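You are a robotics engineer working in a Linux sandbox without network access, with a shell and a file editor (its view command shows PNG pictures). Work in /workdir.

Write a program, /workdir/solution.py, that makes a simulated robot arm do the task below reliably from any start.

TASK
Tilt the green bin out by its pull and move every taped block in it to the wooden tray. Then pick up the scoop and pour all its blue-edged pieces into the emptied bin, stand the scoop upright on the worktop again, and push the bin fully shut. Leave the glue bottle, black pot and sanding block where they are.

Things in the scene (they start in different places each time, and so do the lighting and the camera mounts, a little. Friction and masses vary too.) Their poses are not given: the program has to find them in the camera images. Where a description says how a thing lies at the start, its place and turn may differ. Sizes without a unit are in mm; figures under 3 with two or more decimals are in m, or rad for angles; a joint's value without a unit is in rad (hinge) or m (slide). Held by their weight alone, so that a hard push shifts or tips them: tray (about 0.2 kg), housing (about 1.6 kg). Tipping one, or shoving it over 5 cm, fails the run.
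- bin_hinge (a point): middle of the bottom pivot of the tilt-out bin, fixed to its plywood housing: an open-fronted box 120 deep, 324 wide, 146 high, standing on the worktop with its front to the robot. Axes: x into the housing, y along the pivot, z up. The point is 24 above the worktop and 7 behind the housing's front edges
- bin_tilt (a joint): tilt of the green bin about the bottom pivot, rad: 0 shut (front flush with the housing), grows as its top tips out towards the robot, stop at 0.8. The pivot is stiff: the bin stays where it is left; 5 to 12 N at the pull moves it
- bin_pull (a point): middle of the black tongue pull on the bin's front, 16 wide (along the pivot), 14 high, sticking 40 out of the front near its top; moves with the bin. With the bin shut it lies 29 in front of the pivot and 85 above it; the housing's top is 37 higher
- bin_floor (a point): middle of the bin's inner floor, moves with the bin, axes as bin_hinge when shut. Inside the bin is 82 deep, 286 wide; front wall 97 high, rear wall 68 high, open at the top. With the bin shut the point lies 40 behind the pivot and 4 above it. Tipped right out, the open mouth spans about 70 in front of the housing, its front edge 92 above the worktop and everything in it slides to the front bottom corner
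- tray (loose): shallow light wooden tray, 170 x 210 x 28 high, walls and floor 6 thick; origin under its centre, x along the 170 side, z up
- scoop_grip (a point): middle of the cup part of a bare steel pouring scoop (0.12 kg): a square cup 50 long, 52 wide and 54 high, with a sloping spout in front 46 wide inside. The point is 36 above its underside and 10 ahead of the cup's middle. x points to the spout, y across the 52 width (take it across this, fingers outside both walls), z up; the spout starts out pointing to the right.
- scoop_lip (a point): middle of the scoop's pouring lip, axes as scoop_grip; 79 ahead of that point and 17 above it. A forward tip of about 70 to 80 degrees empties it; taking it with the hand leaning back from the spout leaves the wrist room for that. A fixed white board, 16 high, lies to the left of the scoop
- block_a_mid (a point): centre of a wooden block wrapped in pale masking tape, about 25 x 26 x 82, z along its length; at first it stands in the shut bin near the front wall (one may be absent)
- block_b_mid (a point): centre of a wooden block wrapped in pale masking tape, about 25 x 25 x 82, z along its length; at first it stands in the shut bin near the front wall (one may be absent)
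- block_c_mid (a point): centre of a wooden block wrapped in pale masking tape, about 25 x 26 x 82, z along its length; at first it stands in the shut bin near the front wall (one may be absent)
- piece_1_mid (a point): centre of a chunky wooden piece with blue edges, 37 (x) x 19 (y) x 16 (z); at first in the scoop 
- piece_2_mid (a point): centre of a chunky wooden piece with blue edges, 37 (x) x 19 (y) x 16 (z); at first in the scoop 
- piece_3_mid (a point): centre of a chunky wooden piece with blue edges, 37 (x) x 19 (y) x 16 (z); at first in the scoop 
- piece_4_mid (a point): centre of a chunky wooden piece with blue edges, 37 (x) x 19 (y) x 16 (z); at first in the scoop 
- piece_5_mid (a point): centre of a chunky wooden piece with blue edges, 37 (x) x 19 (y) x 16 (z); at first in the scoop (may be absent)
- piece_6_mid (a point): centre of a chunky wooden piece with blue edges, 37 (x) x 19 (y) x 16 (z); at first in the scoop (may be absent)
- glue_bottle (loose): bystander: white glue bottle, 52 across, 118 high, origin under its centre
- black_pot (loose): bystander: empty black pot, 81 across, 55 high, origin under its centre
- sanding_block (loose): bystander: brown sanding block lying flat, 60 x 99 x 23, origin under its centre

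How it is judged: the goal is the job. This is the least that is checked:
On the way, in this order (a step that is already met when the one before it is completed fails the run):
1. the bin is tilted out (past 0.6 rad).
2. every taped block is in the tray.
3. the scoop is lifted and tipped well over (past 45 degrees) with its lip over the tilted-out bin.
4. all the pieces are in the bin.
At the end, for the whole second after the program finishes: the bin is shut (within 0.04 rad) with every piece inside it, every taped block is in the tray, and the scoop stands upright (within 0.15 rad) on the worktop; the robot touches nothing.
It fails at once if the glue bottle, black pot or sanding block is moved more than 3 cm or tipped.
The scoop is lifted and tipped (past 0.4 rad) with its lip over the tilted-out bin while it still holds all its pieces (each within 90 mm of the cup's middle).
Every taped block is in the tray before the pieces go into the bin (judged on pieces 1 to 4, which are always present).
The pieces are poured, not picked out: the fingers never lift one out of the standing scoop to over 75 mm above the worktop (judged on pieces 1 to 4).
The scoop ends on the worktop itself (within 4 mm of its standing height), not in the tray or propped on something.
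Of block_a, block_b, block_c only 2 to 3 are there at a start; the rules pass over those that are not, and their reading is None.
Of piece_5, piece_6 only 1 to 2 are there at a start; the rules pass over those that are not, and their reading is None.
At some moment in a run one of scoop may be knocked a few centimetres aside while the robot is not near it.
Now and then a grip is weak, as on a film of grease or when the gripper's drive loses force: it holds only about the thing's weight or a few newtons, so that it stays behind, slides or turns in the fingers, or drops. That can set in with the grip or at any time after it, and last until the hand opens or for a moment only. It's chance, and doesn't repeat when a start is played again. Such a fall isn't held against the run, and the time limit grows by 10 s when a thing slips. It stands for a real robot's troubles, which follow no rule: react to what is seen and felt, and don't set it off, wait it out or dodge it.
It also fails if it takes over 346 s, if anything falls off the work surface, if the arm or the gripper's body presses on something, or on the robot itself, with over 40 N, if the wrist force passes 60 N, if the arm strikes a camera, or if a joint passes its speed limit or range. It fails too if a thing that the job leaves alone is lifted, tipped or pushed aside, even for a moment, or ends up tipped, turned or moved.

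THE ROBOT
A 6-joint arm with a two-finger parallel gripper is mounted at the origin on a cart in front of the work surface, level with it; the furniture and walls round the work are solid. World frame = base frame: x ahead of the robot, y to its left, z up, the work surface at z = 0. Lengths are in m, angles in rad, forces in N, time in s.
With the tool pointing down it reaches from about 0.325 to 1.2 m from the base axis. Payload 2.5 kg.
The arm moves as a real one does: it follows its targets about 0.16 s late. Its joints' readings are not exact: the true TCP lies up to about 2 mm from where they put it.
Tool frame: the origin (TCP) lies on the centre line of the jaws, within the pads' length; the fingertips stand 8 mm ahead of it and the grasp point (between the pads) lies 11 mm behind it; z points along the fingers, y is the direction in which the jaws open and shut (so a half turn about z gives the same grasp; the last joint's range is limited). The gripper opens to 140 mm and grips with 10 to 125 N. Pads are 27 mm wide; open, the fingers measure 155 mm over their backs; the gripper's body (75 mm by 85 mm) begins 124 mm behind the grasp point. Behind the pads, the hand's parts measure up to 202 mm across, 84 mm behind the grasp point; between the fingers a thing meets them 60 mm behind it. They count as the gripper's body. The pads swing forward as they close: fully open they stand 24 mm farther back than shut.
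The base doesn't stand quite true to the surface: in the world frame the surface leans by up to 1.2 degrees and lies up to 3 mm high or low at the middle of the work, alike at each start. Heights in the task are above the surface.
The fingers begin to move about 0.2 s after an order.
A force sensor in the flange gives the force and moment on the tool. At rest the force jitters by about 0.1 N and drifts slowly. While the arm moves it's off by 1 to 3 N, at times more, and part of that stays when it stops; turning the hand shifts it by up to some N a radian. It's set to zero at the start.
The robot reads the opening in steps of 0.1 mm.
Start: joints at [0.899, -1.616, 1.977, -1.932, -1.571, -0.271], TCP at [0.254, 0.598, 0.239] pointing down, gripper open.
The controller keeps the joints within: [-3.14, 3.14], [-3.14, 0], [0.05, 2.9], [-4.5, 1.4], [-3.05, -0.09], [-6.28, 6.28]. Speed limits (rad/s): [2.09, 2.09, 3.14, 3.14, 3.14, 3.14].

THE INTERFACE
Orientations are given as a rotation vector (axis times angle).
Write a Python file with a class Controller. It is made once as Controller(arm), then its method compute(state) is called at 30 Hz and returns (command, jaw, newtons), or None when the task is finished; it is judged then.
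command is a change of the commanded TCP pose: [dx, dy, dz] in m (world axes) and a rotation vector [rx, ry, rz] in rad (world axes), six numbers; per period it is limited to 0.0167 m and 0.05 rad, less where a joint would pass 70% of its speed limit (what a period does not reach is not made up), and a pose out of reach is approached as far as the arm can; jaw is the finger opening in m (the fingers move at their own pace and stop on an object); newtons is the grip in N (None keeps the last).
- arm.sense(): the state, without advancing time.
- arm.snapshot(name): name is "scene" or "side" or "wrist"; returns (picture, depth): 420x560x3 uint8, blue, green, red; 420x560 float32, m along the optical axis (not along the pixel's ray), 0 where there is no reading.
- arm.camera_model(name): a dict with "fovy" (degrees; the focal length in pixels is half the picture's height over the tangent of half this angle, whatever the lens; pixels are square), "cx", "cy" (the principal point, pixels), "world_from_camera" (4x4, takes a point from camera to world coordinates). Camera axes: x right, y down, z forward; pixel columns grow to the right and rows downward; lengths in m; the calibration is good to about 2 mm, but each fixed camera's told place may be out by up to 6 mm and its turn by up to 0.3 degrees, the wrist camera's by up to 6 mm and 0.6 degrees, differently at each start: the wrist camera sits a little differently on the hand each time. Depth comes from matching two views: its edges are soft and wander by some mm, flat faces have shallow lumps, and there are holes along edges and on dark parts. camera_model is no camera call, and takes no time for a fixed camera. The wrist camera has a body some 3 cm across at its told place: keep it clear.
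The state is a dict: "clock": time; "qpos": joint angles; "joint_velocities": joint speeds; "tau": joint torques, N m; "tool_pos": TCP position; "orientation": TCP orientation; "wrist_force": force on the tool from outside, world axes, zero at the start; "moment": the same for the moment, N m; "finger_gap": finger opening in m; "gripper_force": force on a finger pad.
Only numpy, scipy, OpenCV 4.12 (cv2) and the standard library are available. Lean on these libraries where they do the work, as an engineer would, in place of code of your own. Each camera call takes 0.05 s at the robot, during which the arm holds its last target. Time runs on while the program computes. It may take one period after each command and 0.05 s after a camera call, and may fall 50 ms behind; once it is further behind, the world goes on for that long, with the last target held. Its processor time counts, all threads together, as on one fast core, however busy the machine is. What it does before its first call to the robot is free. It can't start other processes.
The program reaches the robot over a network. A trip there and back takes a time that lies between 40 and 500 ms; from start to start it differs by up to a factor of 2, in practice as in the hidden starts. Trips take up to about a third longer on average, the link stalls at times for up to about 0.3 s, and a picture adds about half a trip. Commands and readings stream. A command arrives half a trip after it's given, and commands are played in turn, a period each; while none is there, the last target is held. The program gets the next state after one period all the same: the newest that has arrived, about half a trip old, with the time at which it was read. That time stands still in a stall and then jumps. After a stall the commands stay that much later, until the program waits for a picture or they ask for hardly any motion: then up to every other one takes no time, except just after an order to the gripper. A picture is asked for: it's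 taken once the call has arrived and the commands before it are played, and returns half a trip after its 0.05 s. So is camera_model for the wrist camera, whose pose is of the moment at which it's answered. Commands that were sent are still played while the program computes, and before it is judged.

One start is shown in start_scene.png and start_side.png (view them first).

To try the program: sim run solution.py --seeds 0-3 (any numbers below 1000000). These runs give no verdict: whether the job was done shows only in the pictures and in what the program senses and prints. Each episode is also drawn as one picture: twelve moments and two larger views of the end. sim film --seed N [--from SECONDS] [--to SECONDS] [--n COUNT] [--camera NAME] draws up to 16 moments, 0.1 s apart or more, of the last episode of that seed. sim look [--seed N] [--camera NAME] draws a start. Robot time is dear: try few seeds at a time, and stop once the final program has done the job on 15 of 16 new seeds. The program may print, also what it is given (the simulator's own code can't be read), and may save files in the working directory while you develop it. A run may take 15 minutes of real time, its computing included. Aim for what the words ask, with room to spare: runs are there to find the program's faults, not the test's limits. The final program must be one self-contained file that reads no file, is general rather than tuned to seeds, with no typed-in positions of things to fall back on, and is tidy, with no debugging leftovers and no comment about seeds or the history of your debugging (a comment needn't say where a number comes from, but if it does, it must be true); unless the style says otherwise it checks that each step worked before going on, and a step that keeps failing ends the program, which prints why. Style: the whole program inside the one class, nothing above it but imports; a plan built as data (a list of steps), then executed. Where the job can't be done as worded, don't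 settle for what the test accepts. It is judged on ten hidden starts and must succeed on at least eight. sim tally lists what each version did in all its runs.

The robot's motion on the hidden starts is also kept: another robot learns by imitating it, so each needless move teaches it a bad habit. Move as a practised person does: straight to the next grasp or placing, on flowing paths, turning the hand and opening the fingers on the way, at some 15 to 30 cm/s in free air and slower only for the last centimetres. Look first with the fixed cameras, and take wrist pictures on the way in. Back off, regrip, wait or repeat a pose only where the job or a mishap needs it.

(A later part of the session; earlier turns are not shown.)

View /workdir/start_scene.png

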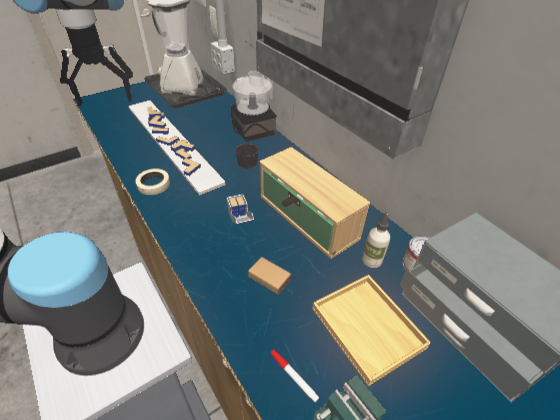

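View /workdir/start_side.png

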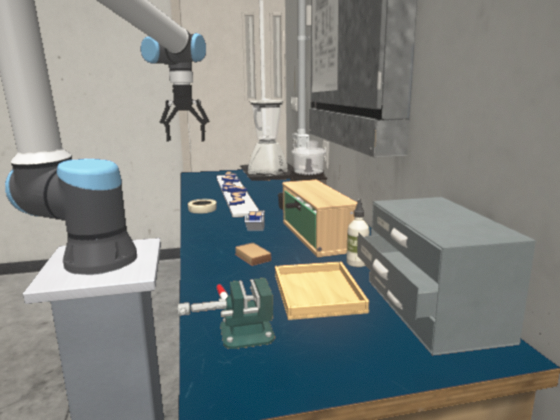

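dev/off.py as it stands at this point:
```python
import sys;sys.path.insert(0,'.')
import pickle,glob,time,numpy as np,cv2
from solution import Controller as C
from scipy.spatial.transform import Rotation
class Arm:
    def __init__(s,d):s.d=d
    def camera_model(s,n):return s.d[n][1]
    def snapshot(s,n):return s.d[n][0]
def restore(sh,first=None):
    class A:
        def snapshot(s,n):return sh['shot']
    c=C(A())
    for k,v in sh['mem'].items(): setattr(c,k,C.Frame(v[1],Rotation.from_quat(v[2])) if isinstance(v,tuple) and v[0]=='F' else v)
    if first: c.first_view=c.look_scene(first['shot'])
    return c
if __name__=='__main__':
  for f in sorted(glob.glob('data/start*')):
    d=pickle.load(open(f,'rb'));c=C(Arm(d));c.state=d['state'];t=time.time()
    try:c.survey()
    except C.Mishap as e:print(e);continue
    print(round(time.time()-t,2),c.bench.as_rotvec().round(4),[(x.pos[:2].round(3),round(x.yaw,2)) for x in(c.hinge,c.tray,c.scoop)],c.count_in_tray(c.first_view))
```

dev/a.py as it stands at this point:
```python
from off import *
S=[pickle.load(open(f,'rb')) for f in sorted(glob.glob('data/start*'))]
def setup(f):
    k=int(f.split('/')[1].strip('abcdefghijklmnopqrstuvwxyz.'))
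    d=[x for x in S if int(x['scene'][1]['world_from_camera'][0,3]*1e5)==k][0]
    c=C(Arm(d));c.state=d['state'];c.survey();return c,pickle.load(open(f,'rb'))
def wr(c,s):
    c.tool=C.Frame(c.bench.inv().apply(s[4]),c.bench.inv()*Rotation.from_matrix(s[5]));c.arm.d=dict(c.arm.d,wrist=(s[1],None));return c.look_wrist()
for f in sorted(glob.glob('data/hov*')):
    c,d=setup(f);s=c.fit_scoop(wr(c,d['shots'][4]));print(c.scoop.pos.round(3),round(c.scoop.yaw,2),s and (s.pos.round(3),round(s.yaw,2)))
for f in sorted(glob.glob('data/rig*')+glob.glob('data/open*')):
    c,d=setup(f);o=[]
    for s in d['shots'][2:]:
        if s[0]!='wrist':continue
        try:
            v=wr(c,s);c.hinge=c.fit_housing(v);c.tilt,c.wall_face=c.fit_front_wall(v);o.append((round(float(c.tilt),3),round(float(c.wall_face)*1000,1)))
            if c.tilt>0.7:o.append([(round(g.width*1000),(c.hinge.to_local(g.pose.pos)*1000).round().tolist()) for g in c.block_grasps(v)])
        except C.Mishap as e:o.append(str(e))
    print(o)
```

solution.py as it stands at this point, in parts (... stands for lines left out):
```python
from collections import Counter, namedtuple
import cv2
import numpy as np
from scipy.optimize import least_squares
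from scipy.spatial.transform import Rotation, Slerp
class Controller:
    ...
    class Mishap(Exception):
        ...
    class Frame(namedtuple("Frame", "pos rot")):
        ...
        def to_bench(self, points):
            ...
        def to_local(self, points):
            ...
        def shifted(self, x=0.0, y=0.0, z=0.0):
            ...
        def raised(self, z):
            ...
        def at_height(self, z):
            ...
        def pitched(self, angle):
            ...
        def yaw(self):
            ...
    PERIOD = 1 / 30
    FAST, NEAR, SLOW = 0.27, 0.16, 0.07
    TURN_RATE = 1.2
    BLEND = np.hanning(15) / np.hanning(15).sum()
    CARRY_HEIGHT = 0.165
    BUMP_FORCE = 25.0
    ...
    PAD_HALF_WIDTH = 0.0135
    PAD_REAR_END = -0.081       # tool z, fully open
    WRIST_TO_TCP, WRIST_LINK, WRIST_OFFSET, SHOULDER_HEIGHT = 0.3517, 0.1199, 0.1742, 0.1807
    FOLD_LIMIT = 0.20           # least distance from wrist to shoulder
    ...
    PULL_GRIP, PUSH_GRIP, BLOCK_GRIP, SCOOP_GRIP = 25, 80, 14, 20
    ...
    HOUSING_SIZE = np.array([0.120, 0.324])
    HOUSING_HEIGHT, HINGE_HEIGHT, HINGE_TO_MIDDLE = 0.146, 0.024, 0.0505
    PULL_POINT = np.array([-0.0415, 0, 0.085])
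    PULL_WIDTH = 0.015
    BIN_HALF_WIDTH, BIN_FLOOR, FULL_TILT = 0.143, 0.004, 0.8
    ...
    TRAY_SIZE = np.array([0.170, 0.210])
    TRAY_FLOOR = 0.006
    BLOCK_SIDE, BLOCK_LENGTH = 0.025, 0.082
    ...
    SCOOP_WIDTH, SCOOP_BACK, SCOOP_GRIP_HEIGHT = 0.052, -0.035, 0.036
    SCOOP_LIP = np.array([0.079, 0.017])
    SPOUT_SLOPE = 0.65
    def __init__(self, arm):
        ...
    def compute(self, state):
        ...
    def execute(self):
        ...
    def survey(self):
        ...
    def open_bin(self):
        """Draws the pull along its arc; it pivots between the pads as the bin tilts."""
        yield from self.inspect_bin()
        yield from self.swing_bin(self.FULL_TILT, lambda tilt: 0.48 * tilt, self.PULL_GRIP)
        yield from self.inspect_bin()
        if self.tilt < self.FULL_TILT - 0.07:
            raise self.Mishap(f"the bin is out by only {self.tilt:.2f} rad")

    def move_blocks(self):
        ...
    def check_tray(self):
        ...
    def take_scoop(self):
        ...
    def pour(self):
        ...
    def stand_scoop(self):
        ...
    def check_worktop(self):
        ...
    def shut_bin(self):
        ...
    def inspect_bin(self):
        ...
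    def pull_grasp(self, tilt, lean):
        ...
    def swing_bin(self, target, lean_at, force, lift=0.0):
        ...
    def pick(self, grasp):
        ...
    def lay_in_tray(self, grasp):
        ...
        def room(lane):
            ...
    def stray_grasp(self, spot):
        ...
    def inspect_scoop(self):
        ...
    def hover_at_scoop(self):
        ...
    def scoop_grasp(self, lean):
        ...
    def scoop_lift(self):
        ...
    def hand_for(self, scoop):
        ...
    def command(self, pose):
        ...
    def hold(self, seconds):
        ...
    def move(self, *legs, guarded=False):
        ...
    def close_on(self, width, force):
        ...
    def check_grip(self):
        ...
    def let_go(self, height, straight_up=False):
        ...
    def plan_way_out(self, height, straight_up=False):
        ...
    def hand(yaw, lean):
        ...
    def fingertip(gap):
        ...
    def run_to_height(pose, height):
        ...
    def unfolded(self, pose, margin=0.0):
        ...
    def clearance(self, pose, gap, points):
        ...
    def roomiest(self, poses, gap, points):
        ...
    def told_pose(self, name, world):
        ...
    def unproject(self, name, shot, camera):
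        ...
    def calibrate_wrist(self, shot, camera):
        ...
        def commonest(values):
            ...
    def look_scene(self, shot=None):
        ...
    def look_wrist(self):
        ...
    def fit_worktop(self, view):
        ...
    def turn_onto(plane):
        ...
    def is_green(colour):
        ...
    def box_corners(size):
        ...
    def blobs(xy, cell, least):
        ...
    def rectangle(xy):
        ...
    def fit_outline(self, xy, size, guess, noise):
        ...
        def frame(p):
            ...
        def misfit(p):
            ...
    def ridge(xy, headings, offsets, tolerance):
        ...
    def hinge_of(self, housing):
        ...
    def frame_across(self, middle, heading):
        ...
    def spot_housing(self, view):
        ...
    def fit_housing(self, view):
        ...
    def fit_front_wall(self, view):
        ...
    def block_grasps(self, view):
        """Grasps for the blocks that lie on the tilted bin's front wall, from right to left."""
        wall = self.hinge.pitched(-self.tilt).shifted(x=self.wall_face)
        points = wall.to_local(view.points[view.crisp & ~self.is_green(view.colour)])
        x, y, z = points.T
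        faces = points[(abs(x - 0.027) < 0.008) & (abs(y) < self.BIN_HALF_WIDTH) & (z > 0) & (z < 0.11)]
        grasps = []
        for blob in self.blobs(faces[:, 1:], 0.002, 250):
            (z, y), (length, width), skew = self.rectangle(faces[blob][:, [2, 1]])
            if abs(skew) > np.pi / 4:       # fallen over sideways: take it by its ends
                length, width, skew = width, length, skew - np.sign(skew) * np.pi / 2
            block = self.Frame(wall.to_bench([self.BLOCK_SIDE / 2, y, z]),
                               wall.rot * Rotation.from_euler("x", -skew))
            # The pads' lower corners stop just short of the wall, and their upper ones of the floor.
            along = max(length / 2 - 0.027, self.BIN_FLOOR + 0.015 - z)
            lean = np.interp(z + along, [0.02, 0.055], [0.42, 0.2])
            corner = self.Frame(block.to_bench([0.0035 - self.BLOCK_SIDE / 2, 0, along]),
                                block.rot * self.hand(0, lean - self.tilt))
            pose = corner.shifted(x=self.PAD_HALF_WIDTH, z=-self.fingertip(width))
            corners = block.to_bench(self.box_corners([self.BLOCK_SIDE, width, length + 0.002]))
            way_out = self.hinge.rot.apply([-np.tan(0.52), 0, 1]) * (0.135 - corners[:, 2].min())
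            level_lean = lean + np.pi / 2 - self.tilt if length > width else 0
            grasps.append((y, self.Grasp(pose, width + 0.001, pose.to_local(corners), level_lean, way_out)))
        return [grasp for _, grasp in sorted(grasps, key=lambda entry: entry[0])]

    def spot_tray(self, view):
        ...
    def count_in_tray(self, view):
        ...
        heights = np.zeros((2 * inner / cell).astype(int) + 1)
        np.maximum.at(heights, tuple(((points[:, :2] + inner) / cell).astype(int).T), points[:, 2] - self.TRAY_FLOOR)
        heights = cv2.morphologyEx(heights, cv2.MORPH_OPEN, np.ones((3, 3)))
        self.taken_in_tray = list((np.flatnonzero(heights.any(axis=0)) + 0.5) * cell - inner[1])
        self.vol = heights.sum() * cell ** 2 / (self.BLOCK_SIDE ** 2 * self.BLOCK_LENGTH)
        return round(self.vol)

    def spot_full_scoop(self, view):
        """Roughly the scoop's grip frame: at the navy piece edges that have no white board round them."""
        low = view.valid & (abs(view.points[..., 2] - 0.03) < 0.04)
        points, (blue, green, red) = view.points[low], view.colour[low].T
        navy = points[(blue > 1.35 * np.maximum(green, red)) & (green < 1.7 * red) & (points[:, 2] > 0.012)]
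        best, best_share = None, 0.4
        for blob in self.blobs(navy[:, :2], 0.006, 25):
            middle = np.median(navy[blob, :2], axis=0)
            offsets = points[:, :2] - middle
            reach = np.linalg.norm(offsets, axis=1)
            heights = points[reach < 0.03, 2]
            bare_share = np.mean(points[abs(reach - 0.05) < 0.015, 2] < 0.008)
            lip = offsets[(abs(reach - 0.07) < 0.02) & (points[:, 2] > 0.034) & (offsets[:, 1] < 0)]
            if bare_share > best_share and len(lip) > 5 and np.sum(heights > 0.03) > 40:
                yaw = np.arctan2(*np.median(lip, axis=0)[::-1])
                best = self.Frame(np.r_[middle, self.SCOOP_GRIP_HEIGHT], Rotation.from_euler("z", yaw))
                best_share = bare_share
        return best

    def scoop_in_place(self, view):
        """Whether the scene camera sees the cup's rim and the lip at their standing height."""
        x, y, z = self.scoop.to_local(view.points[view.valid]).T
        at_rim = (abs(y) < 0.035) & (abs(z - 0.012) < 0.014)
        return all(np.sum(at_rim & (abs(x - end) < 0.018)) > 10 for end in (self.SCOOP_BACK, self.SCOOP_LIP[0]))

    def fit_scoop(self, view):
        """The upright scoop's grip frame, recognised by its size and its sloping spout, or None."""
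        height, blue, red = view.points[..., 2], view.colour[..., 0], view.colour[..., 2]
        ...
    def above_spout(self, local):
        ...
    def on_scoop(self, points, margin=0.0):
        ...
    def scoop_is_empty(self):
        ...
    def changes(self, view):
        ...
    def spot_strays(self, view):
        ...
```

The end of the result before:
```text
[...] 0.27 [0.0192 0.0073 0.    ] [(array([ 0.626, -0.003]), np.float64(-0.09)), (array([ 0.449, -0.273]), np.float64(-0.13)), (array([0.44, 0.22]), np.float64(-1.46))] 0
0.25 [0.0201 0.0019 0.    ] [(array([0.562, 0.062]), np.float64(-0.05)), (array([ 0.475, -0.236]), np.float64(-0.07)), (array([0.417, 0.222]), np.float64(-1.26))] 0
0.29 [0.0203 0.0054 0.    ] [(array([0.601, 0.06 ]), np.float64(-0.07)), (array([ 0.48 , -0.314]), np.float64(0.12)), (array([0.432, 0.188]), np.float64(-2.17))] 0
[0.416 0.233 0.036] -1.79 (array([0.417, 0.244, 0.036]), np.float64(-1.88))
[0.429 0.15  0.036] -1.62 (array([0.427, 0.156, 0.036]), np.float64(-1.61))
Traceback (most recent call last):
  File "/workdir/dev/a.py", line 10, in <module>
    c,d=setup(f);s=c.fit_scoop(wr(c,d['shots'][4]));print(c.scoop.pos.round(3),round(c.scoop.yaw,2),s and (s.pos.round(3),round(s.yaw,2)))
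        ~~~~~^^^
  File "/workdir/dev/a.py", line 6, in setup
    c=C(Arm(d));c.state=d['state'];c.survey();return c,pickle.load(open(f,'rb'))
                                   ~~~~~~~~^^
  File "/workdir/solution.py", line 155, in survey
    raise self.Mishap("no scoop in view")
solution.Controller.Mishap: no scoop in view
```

```bash
cd /workdir; cat > dev/b.py <<'E'
from off import *
for f in sorted(glob.glob('data/start*')):
    d=pickle.load(open(f,'rb'));c=C(Arm(d));c.state=d['state']
    try:c.survey()
    except C.Mishap:pass
    view=c.first_view;self=c;print(f)
    low = view.valid & (abs(view.points[..., 2] - 0.03) < 0.04)
    points, (blue, green, red) = view.points[low], view.colour[low].T
    isn=(blue > 1.3 * np.maximum(green, red)) & (green < 1.7 * red) & (points[:, 2] > 0.012)
    tan=(red>1.1*blue)&(points[:,2]>0.03)&(points[:,2]<0.058)
    tp=points[tan]
    for blob in self.blobs(tp[:, :2], 0.005, 30):
            middle,sides,_=c.rectangle(tp[blob,:2])
            if sides[0]>0.1:continue
            offsets = points[:, :2] - middle
            reach = np.linalg.norm(offsets, axis=1)
            ring=abs(reach - 0.055) < 0.02
            print('  ',middle.round(3),sides.round(3),len(blob),'navy',np.sum(isn&(reach<0.04)),'bare',np.mean(points[ring, 2] < 0.008).round(2),'lip',np.sum((abs(reach - 0.08) < 0.025) & (points[:, 2] > 0.032) & (offsets[:, 1] < 0)))
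E
python3 dev/b.py
```

```text
data/start0.pkl
   [-0.08  -0.024] [0.058 0.012] 34 navy 0 bare 0.78 lip 479
   [0.429 0.732] [0.044 0.043] 53 navy 47 bare 0.34 lip 3
   [0.453 0.845] [0.098 0.054] 36 navy 4 bare 0.34 lip 70
   [0.456 0.242] [0.055 0.048] 148 navy 51 bare 0.83 lip 14
   [ 0.634 -0.455] [0.059 0.017] 66 navy 0 bare 0.88 lip 46
   [ 0.652 -0.233] [0.057 0.039] 132 navy 0 bare 0.9 lip 138
   [ 0.72  -0.248] [0.057 0.024] 80 navy 0 bare 0.46 lip 101
data/start1.pkl
   [ 0.385 -0.405] [0.065 0.019] 38 navy 0 bare 0.76 lip 11
   [0.422 0.265] [0.06  0.048] 130 navy 70 bare 0.72 lip 37
   [0.431 0.431] [0.056 0.03 ] 49 navy 39 bare 0.34 lip 0
   [0.429 0.74 ] [0.092 0.04 ] 53 navy 49 bare 0.34 lip 2
   [0.449 0.542] [0.075 0.057] 67 navy 38 bare 0.27 lip 3
   [ 0.482 -0.14 ] [0.053 0.021] 150 navy 0 bare 0.78 lip 0
   [ 0.634 -0.456] [0.046 0.015] 44 navy 0 bare 0.88 lip 42
   [ 0.724 -0.262] [0.07  0.014] 88 navy 0 bare 0.74 lip 12
data/start2.pkl
   [0.429 0.743] [0.083 0.047] 87 navy 50 bare 0.31 lip 1
   [0.468 0.283] [0.068 0.045] 112 navy 74 bare 0.63 lip 12
   [ 0.626 -0.22 ] [0.056 0.043] 152 navy 0 bare 0.97 lip 78
   [0.657 2.327] [0.087 0.051] 34 navy 0 bare 0.3 lip 7
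   [ 0.631 -0.46 ] [0.056 0.015] 64 navy 0 bare 0.86 lip 57
   [ 0.728 -0.257] [0.088 0.014] 86 navy 0 bare 0.85 lip 7
data/start3.pkl
   [0.43  0.106] [0.061 0.038] 87 navy 1 bare 0.71 lip 0
   [0.429 0.172] [0.057 0.054] 207 navy 51 bare 0.75 lip 86
   [0.432 0.727] [0.059 0.054] 72 navy 35 bare 0.33 lip 2
   [0.638 0.413] [0.092 0.076] 158 navy 0 bare 0.61 lip 0
   [ 0.649 -0.24 ] [0.055 0.034] 151 navy 0 bare 0.93 lip 143
   [ 0.734 -0.26 ] [0.077 0.016] 104 navy 1 bare 0.53 lip 50
data/start4.pkl
   [0.43  0.236] [0.059 0.052] 152 navy 65 bare 0.79 lip 52
   [0.429 0.748] [0.1   0.048] 72 navy 35 bare 0.3 lip 4
   [0.584 0.338] [0.058 0.033] 39 navy 0 bare 0.67 lip 0
   [0.607 0.386] [0.07  0.041] 100 navy 0 bare 0.6 lip 61
   [ 0.723 -0.257] [0.079 0.024] 103 navy 0 bare 0.48 lip 147
data/start5.pkl
   [0.419 0.74 ] [0.077 0.036] 50 navy 66 bare 0.36 lip 0
   [0.449 0.246] [0.051 0.044] 104 navy 72 bare 0.74 lip 66
   [ 0.615 -0.248] [0.054 0.03 ] 150 navy 0 bare 0.93 lip 39
   [ 0.631 -0.457] [0.053 0.013] 43 navy 0 bare 0.89 lip 39
   [ 0.73 -0.25] [0.057 0.013] 97 navy 2 bare 0.72 lip 19
data/start6.pkl
   [0.413 0.244] [0.051 0.044] 123 navy 79 bare 0.7 lip 136
   [0.427 0.747] [0.09  0.046] 63 navy 37 bare 0.36 lip 2
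   [0.422 0.454] [0.06  0.054] 54 navy 37 bare 0.34 lip 0
   [0.449 0.554] [0.084 0.07 ] 79 navy 43 bare 0.28 lip 2
   [ 0.638 -0.454] [0.049 0.014] 44 navy 0 bare 0.9 lip 57
data/start7.pkl
   [0.432 0.444] [0.077 0.041] 77 navy 41 bare 0.35 lip 0
   [0.455 0.563] [0.087 0.071] 71 navy 16 bare 0.19 lip 26
   [0.439 0.734] [0.064 0.048] 51 navy 72 bare 0.3 lip 3
   [0.446 0.214] [0.053 0.045] 124 navy 108 bare 0.81 lip 23
   [0.605 0.349] [0.054 0.022] 35 navy 0 bare 0.65 lip 0
   [ 0.63  -0.229] [0.062 0.045] 151 navy 0 bare 0.91 lip 126
   [0.638 0.394] [0.053 0.039] 58 navy 0 bare 0.5 lip 71
   [ 0.634 -0.459] [0.056 0.016] 76 navy 0 bare 0.85 lip 50
   [ 0.727 -0.26 ] [0.082 0.014] 85 navy 3 bare 0.83 lip 9
```

```bash
cd /workdir; python3 - <<'E'
s=open('solution.py').read()
a=s.index("    def spot_full_scoop(");b=s.index("    def scoop_in_place(")
s=s[:a]+'''    def spot_full_scoop(self, view):
        """Roughly the scoop's grip frame: at the pile of navy-edged pieces that is not on the board."""
        low = view.valid & (abs(view.points[..., 2] - 0.03) < 0.04)
        points, (blue, green, red) = view.points[low], view.colour[low].T
        height = points[:, 2]
        navy = (blue > 1.3 * np.maximum(green, red)) & (green < 1.7 * red) & (height > 0.012)
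        wood = points[(red > 1.1 * blue) & (abs(height - 0.044) < 0.014), :2]
        best, best_share = None, 0.45
        for blob in self.blobs(wood, 0.005, 40):
            middle = np.median(wood[blob], axis=0)
            offsets = points[:, :2] - middle
            reach = np.hypot(*offsets.T)
            if np.sum(navy & (reach < 0.04)) < 12:
                continue
            bare_share = np.mean(height[abs(reach - 0.055) < 0.02] < 0.008)
            if bare_share > best_share:
                lip = offsets[(abs(reach - 0.08) < 0.025) & (height > 0.03) & (offsets[:, 1] < -0.03)]
                yaw = np.arctan2(*np.median(lip, axis=0)[::-1]) if len(lip) > 5 else -np.pi / 2
                pile = self.Frame(np.r_[middle, self.SCOOP_GRIP_HEIGHT], Rotation.from_euler("z", yaw))
                best, best_share = pile.shifted(x=0.016), bare_share
        return best

'''+s[b:]
open('solution.py','w').write(s)
E
python3 dev/off.py; python3 dev/a.py
```

```text
0.26 [0.0233 0.0017 0.    ] [(array([0.598, 0.091]), np.float64(-0.11)), (array([ 0.457, -0.26 ]), np.float64(-0.18)), (array([0.449, 0.227]), np.float64(-2.11))] 0
0.24 [0.0154 0.0033 0.    ] [(array([ 0.614, -0.042]), np.float64(-0.01)), (array([ 0.458, -0.297]), np.float64(0.01)), (array([0.416, 0.242]), np.float64(-1.87))] 0
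0.29 [0.023  0.0077 0.    ] [(array([0.564, 0.042]), np.float64(-0.11)), (array([ 0.455, -0.269]), np.float64(0.09)), (array([0.458, 0.26 ]), np.float64(-2.1))] 0
0.25 [0.021  0.0048 0.    ] [(array([0.638, 0.041]), np.float64(0.12)), (array([ 0.47, -0.27]), np.float64(-0.04)), (array([0.429, 0.152]), np.float64(-1.56))] 0
0.24 [0.0189 0.0053 0.    ] [(array([ 0.623, -0.016]), np.float64(-0.1)), (array([ 0.439, -0.241]), np.float64(0.02)), (array([0.423, 0.215]), np.float64(-1.75))] 0
0.32 [0.0192 0.0073 0.    ] [(array([ 0.626, -0.003]), np.float64(-0.09)), (array([ 0.449, -0.273]), np.float64(-0.13)), (array([0.445, 0.226]), np.float64(-1.75))] 0
0.29 [0.0201 0.0019 0.    ] [(array([0.562, 0.062]), np.float64(-0.05)), (array([ 0.475, -0.236]), np.float64(-0.07)), (array([0.419, 0.224]), np.float64(-1.23))] 0
0.31 [0.0203 0.0054 0.    ] [(array([0.601, 0.06 ]), np.float64(-0.07)), (array([ 0.48 , -0.314]), np.float64(0.12)), (array([0.436, 0.195]), np.float64(-2.13))] 0
[0.416 0.242 0.036] -1.87 (array([0.417, 0.244, 0.036]), np.float64(-1.88))
[0.429 0.152 0.036] -1.56 (array([0.427, 0.156, 0.036]), np.float64(-1.61))
[0.449 0.227 0.036] -2.11 (array([0.452, 0.219, 0.036]), np.float64(-2.02))
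[0.458 0.26  0.036] -2.1 (array([0.462, 0.264, 0.036]), np.float64(-2.05))
["the bin's front is not in view", (0.728, 0.2), [(30, [-25.0, -85.0, 57.0]), (27, [-25.0, -7.0, 57.0])], (0.52, 0.9)]
["the bin's front is not in view", (0.728, 0.9), [(3, [-12.0, -142.0, 43.0]), (29, [-24.0, -80.0, 57.0]), (29, [-24.0, 80.0, 57.0])], (0.512, 2.0)]
["the bin's front is not in view", (0.74, 0.9), [(28, [-25.0, -80.0, 56.0]), (28, [-26.0, 1.0, 58.0]), (29, [-25.0, 83.0, 57.0])], (0.516, -1.0)]
["the bin's front is not in view", (0.732, 0.7), [(31, [-25.0, -90.0, 57.0]), (27, [-25.0, -2.0, 57.0])], (0.504, 0.9)]
["the bin's front is not in view", (0.768, -0.4), [(28, [-28.0, 2.0, 56.0]), (28, [-28.0, 78.0, 56.0])], (0.052, -6.3), (0.796, -1.0), [(27, [-30.0, 1.0, 54.0]), (27, [-30.0, 78.0, 54.0])], (0.788, -0.4), [(28, [-29.0, 1.0, 55.0]), (28, [-28.0, 76.0, 54.0])]]
["the bin's front is not in view", (0.764, 0.2), [(27, [-27.0, -77.0, 56.0]), (28, [-27.0, 5.0, 56.0]), (28, [-27.0, 87.0, 56.0])], (0.056, -6.4), (0.804, 0.2), [(29, [-28.0, -77.0, 54.0]), (28, [-29.0, 4.0, 55.0]), (28, [-29.0, 89.0, 54.0])], (0.8, 0.2), [(28, [-29.0, -78.0, 54.0]), (28, [-28.0, 5.0, 54.0]), (29, [-28.0, 89.0, 54.0])]]
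["the bin's front is not in view", (0.76, 0.8), [(27, [-26.0, -6.0, 56.0]), (28, [-26.0, 76.0, 56.0])], (0.06, -5.2), (0.8, 0.8), [(27, [-27.0, -5.0, 54.0]), (28, [-27.0, 77.0, 54.0])], (0.804, 0.8), [(27, [-27.0, -6.0, 54.0]), (28, [-28.0, 77.0, 54.0])]]
["the bin's front is not in view", (0.752, 0.1), [(27, [-27.0, 4.0, 56.0]), (27, [-26.0, 76.0, 56.0])], (0.052, -5.3), (0.784, 0.1), [(27, [-28.0, 3.0, 55.0]), (28, [-27.0, 76.0, 54.0])], (0.788, 0.2), [(27, [-28.0, 5.0, 54.0]), (28, [-28.0, 77.0, 55.0])]]
```

```bash
cd /workdir; python3 - <<'E'
s=open('solution.py').read()
def rep(a,b):
    global s
    assert s.count(a)==1,a
    s=s.replace(a,b)
rep("self.swing_bin(self.FULL_TILT, lambda tilt: 0.48 * tilt,","self.swing_bin(self.FULL_TILT + 0.04, lambda tilt: 0.5 * tilt,")
rep("self.FULL_TILT - 0.07","self.FULL_TILT - 0.08")
rep('''self.rectangle(faces[blob][:, [2, 1]])
''','''self.rectangle(faces[blob][:, [2, 1]])
            if width < 0.6 * self.BLOCK_SIDE:
                continue
''')
rep("self.Grasp(pose, width + 0.001,","self.Grasp(pose, width - 0.002,")
open('solution.py','w').write(s)
E
cat > dev/go.sh <<'E'
cd /workdir; cat solution.py dev/wrap.py $2 > dev/run.py; sim run dev/run.py --seeds $1 | grep -v "printed:" | sed 's/(forces smoothed.*limit)//'
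E
bash dev/go.sh 0-2
```

```text
seed 0: ran (99.15 s, 0.13 s of it while the program computed)
  peaks : {'wrist_N': 25.37, 'joint_speed': 0.7}
    45.7 s, check the worktop: the dropped thing is not where the scene camera saw it
    56.4 s, check the worktop: the fingers closed to 36 mm, not 45 mm
    67.1 s, check the worktop: the fingers closed to 55 mm, not 46 mm
    79.9 s, check the worktop: the fingers closed to 42 mm, not 25 mm
    93.0 s, check the worktop: the thing slipped out of the fingers
    96.9 s, check the worktop: no upright scoop under the hand
    Stopping: 'check the worktop' failed 6 times.
    id 9714 [survey 0.0] [tilt the bin out 0.0] H(0.5677,0.0511,-0.118) tilt -0.000/-5.1 gap 14.6 H(0.5672,0.0524,-0.116) tilt 0.784/0.2 [move the blocks 9.2] blocks [26, 24] gap 24.6 gap 24.8 [check the tray 21.1] tray 2 2.07 [take the scoop 24.4] S(0.466,0.321,-2.26) gap 51.5 [pour 27.2] empty False moved [ 6.7 -0.   7.6] 0.57 (array([ 6.66250680e-03, -2.40279356e-33,  7.62318622e-03]), np.float64(0.5700000000000011), np.int64(1487)) 6152 empty True moved [0. 0. 0.] 0.00 (array([-7.08986415e-05,  2.22259221e-33, -9.38973556e-05]), np.float64(5.551115123125783e-16), np.int64(2469)) 0 [stand the scoop 33.8] [check the worktop 37.0] H(0.5764,0.0810,-0.282) tilt 0.788/0.8 S(0.468,0.278,-2.32) [check the worktop 45.7] H(0.5684,0.0845,-0.290) tilt 0.792/1.4 S(0.476,0.276,-2.36) [check the worktop 56.4] H(0.5678,0.0827,-0.283) tilt 0.784/0.8 S(0.483,0.284,-2.35) [check the worktop 67.1] H(0.5679,0.0804,-0.301) tilt 0.784/0.8 S(0.473,0.292,-2.22) [check the worktop 79.9] H(0.5672,0.0802,-0.304) tilt 0.792/1.4 S(0.469,0.289,-2.22) gap 33.8 [check the worktop 93.0] H(0.5676,0.0809,-0.281) tilt 0.784/0.8 S(None)
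    peaks {'tilt the bin out': 24, 'move the blocks': 16, 'check the tray': 23, 'take the scoop': 24, 'pour': 23, 'stand the scoop': 23, 'check the worktop': 38}
seed 1: ran (71.83 s, 0.23 s of it while the program computed)
  peaks : {'wrist_N': 16.61, 'joint_speed': 0.7}
    40.3 s, check the worktop: no upright scoop under the hand
    46.1 s, check the worktop: no upright scoop under the hand
    52.0 s, check the worktop: no upright scoop under the hand
    57.8 s, check the worktop: no upright scoop under the hand
    63.7 s, check the worktop: no upright scoop under the hand
    69.5 s, check the worktop: no upright scoop under the hand
    Stopping: 'check the worktop' failed 6 times.
    id 11332 [survey 0.0] [tilt the bin out 0.0] H(0.6277,0.0377,0.106) tilt -0.008/-4.6 gap 14.5 H(0.6272,0.0384,0.112) tilt 0.788/0.8 [move the blocks 9.8] blocks [27, 27] gap 24.8 gap 24.8 [check the tray 22.2] tray 2 2.14 [take the scoop 25.1] S(0.424,0.171,-1.69) gap 51.4 [pour 28.2] empty True moved [0. 0. 0.] 0.00 (array([-1.03693949e-03, -2.78519356e-33, -1.79266042e-03]), np.float64(0.010000000000000564), np.int64(2220)) 0 [stand the scoop 31.8] [check the worktop 34.7] H(0.6280,0.0481,0.074) tilt 0.788/0.8 S(None) [check the worktop 40.3] H(0.6271,0.0486,0.076) tilt 0.784/0.8 S(None) [check the worktop 46.1] H(0.6277,0.0488,0.076) tilt 0.788/0.8 S(None) [check the worktop 52.0] H(0.6275,0.0484,0.076) tilt 0.788/0.8 S(None) [check the worktop 57.8] H(0.6277,0.0486,0.075) tilt 0.788/0.7 S(None) [check the worktop 63.7] H(0.6277,0.0487,0.077) tilt 0.788/0.7 S(None)
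    peaks {'tilt the bin out': 22, 'move the blocks': 17, 'check the tray': 17, 'take the scoop': 18, 'pour': 19, 'stand the scoop': 19, 'check the worktop': 19}
seed 2: ran (54.45 s, 0.19 s of it while the program computed)
  peaks : {'wrist_N': 20.72, 'joint_speed': 0.69}
    Done.
    id 9251 [survey 0.0] [tilt the bin out 0.0] H(0.6007,0.0866,-0.111) tilt -0.008/-6.4 gap 14.6 H(0.6006,0.0871,-0.107) tilt 0.804/0.2 [move the blocks 8.7] blocks [26, 25, 26] gap 25.0 gap 25.0 gap 24.6 [check the tray 27.6] tray 3 3.19 [take the scoop 30.5] S(0.450,0.219,-2.00) gap 51.5 [pour 33.2] empty True moved [0. 0. 0.] 0.00 (array([-5.69426063e-04, -8.02308725e-34,  8.80839803e-05]), np.float64(0.010000000000000564), np.int64(2182)) 0 [stand the scoop 36.5] [check the worktop 39.4] H(0.6010,0.0881,-0.103) tilt 0.804/0.2 S(0.488,0.193,-1.93) [shut the bin 44.8] H(0.6010,0.0881,-0.103) tilt 0.804/0.2 gap 14.5 H(0.6016,0.0866,-0.109) tilt -0.000/-5.8
    peaks {'tilt the bin out': 26, 'move the blocks': 11, 'check the tray': 7, 'take the scoop': 7, 'pour': 8, 'stand the scoop': 7, 'check the worktop': 7, 'shut the bin': 13}
seed 0 drawn, picture: /workdir/pics/film_31_0.png
seed 1 drawn, picture: /workdir/pics/film_31_1.png
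seed 2 drawn, picture: /workdir/pics/film_31_2.png
3 run
```

View /workdir/pics/film_31_1.png

```bash
cd /workdir; sim film --seed 1 --from 28 --to 34.5 --n 16 --camera side; sim film --seed 0 --from 27 --to 34 --n 16 --camera scene; cat > dev/sh.py <<'E'
from off import *
d=pickle.load(open(f'data/r{sys.argv[1]}.pkl','rb'));S=d['shots']
idx=[int(a) for a in sys.argv[2:]] or list(range(3,min(len(S),15)))
T=[]
for i in idx:
    im=S[i]['shot'][0].copy();cv2.putText(im,f"{i} {S[i]['clock']:.1f}",(5,20),0,0.6,(0,0,255),2);T.append(im)
while len(T)%3:T.append(T[0]*0)
cv2.imwrite('pics/a.png',np.vstack([np.hstack(T[i:i+3]) for i in range(0,len(T),3)]))
E
python3 dev/sh.py 11332 4 5 6 7 8 9 10 11 12
```

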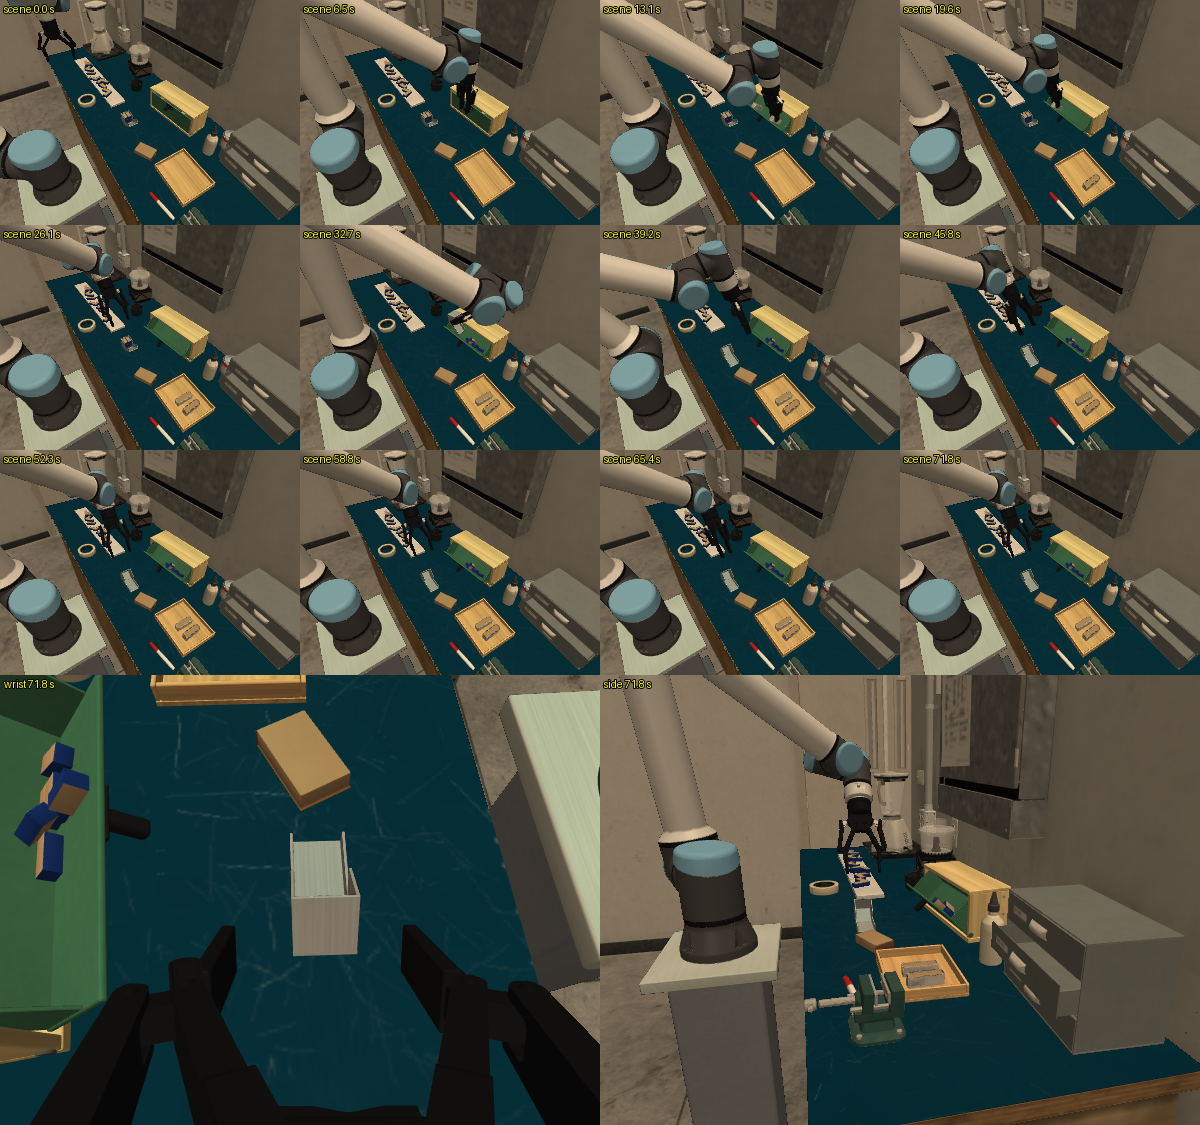

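```text
picture: /workdir/pics/part_1_1.png
picture: /workdir/pics/part_2_0.png
```

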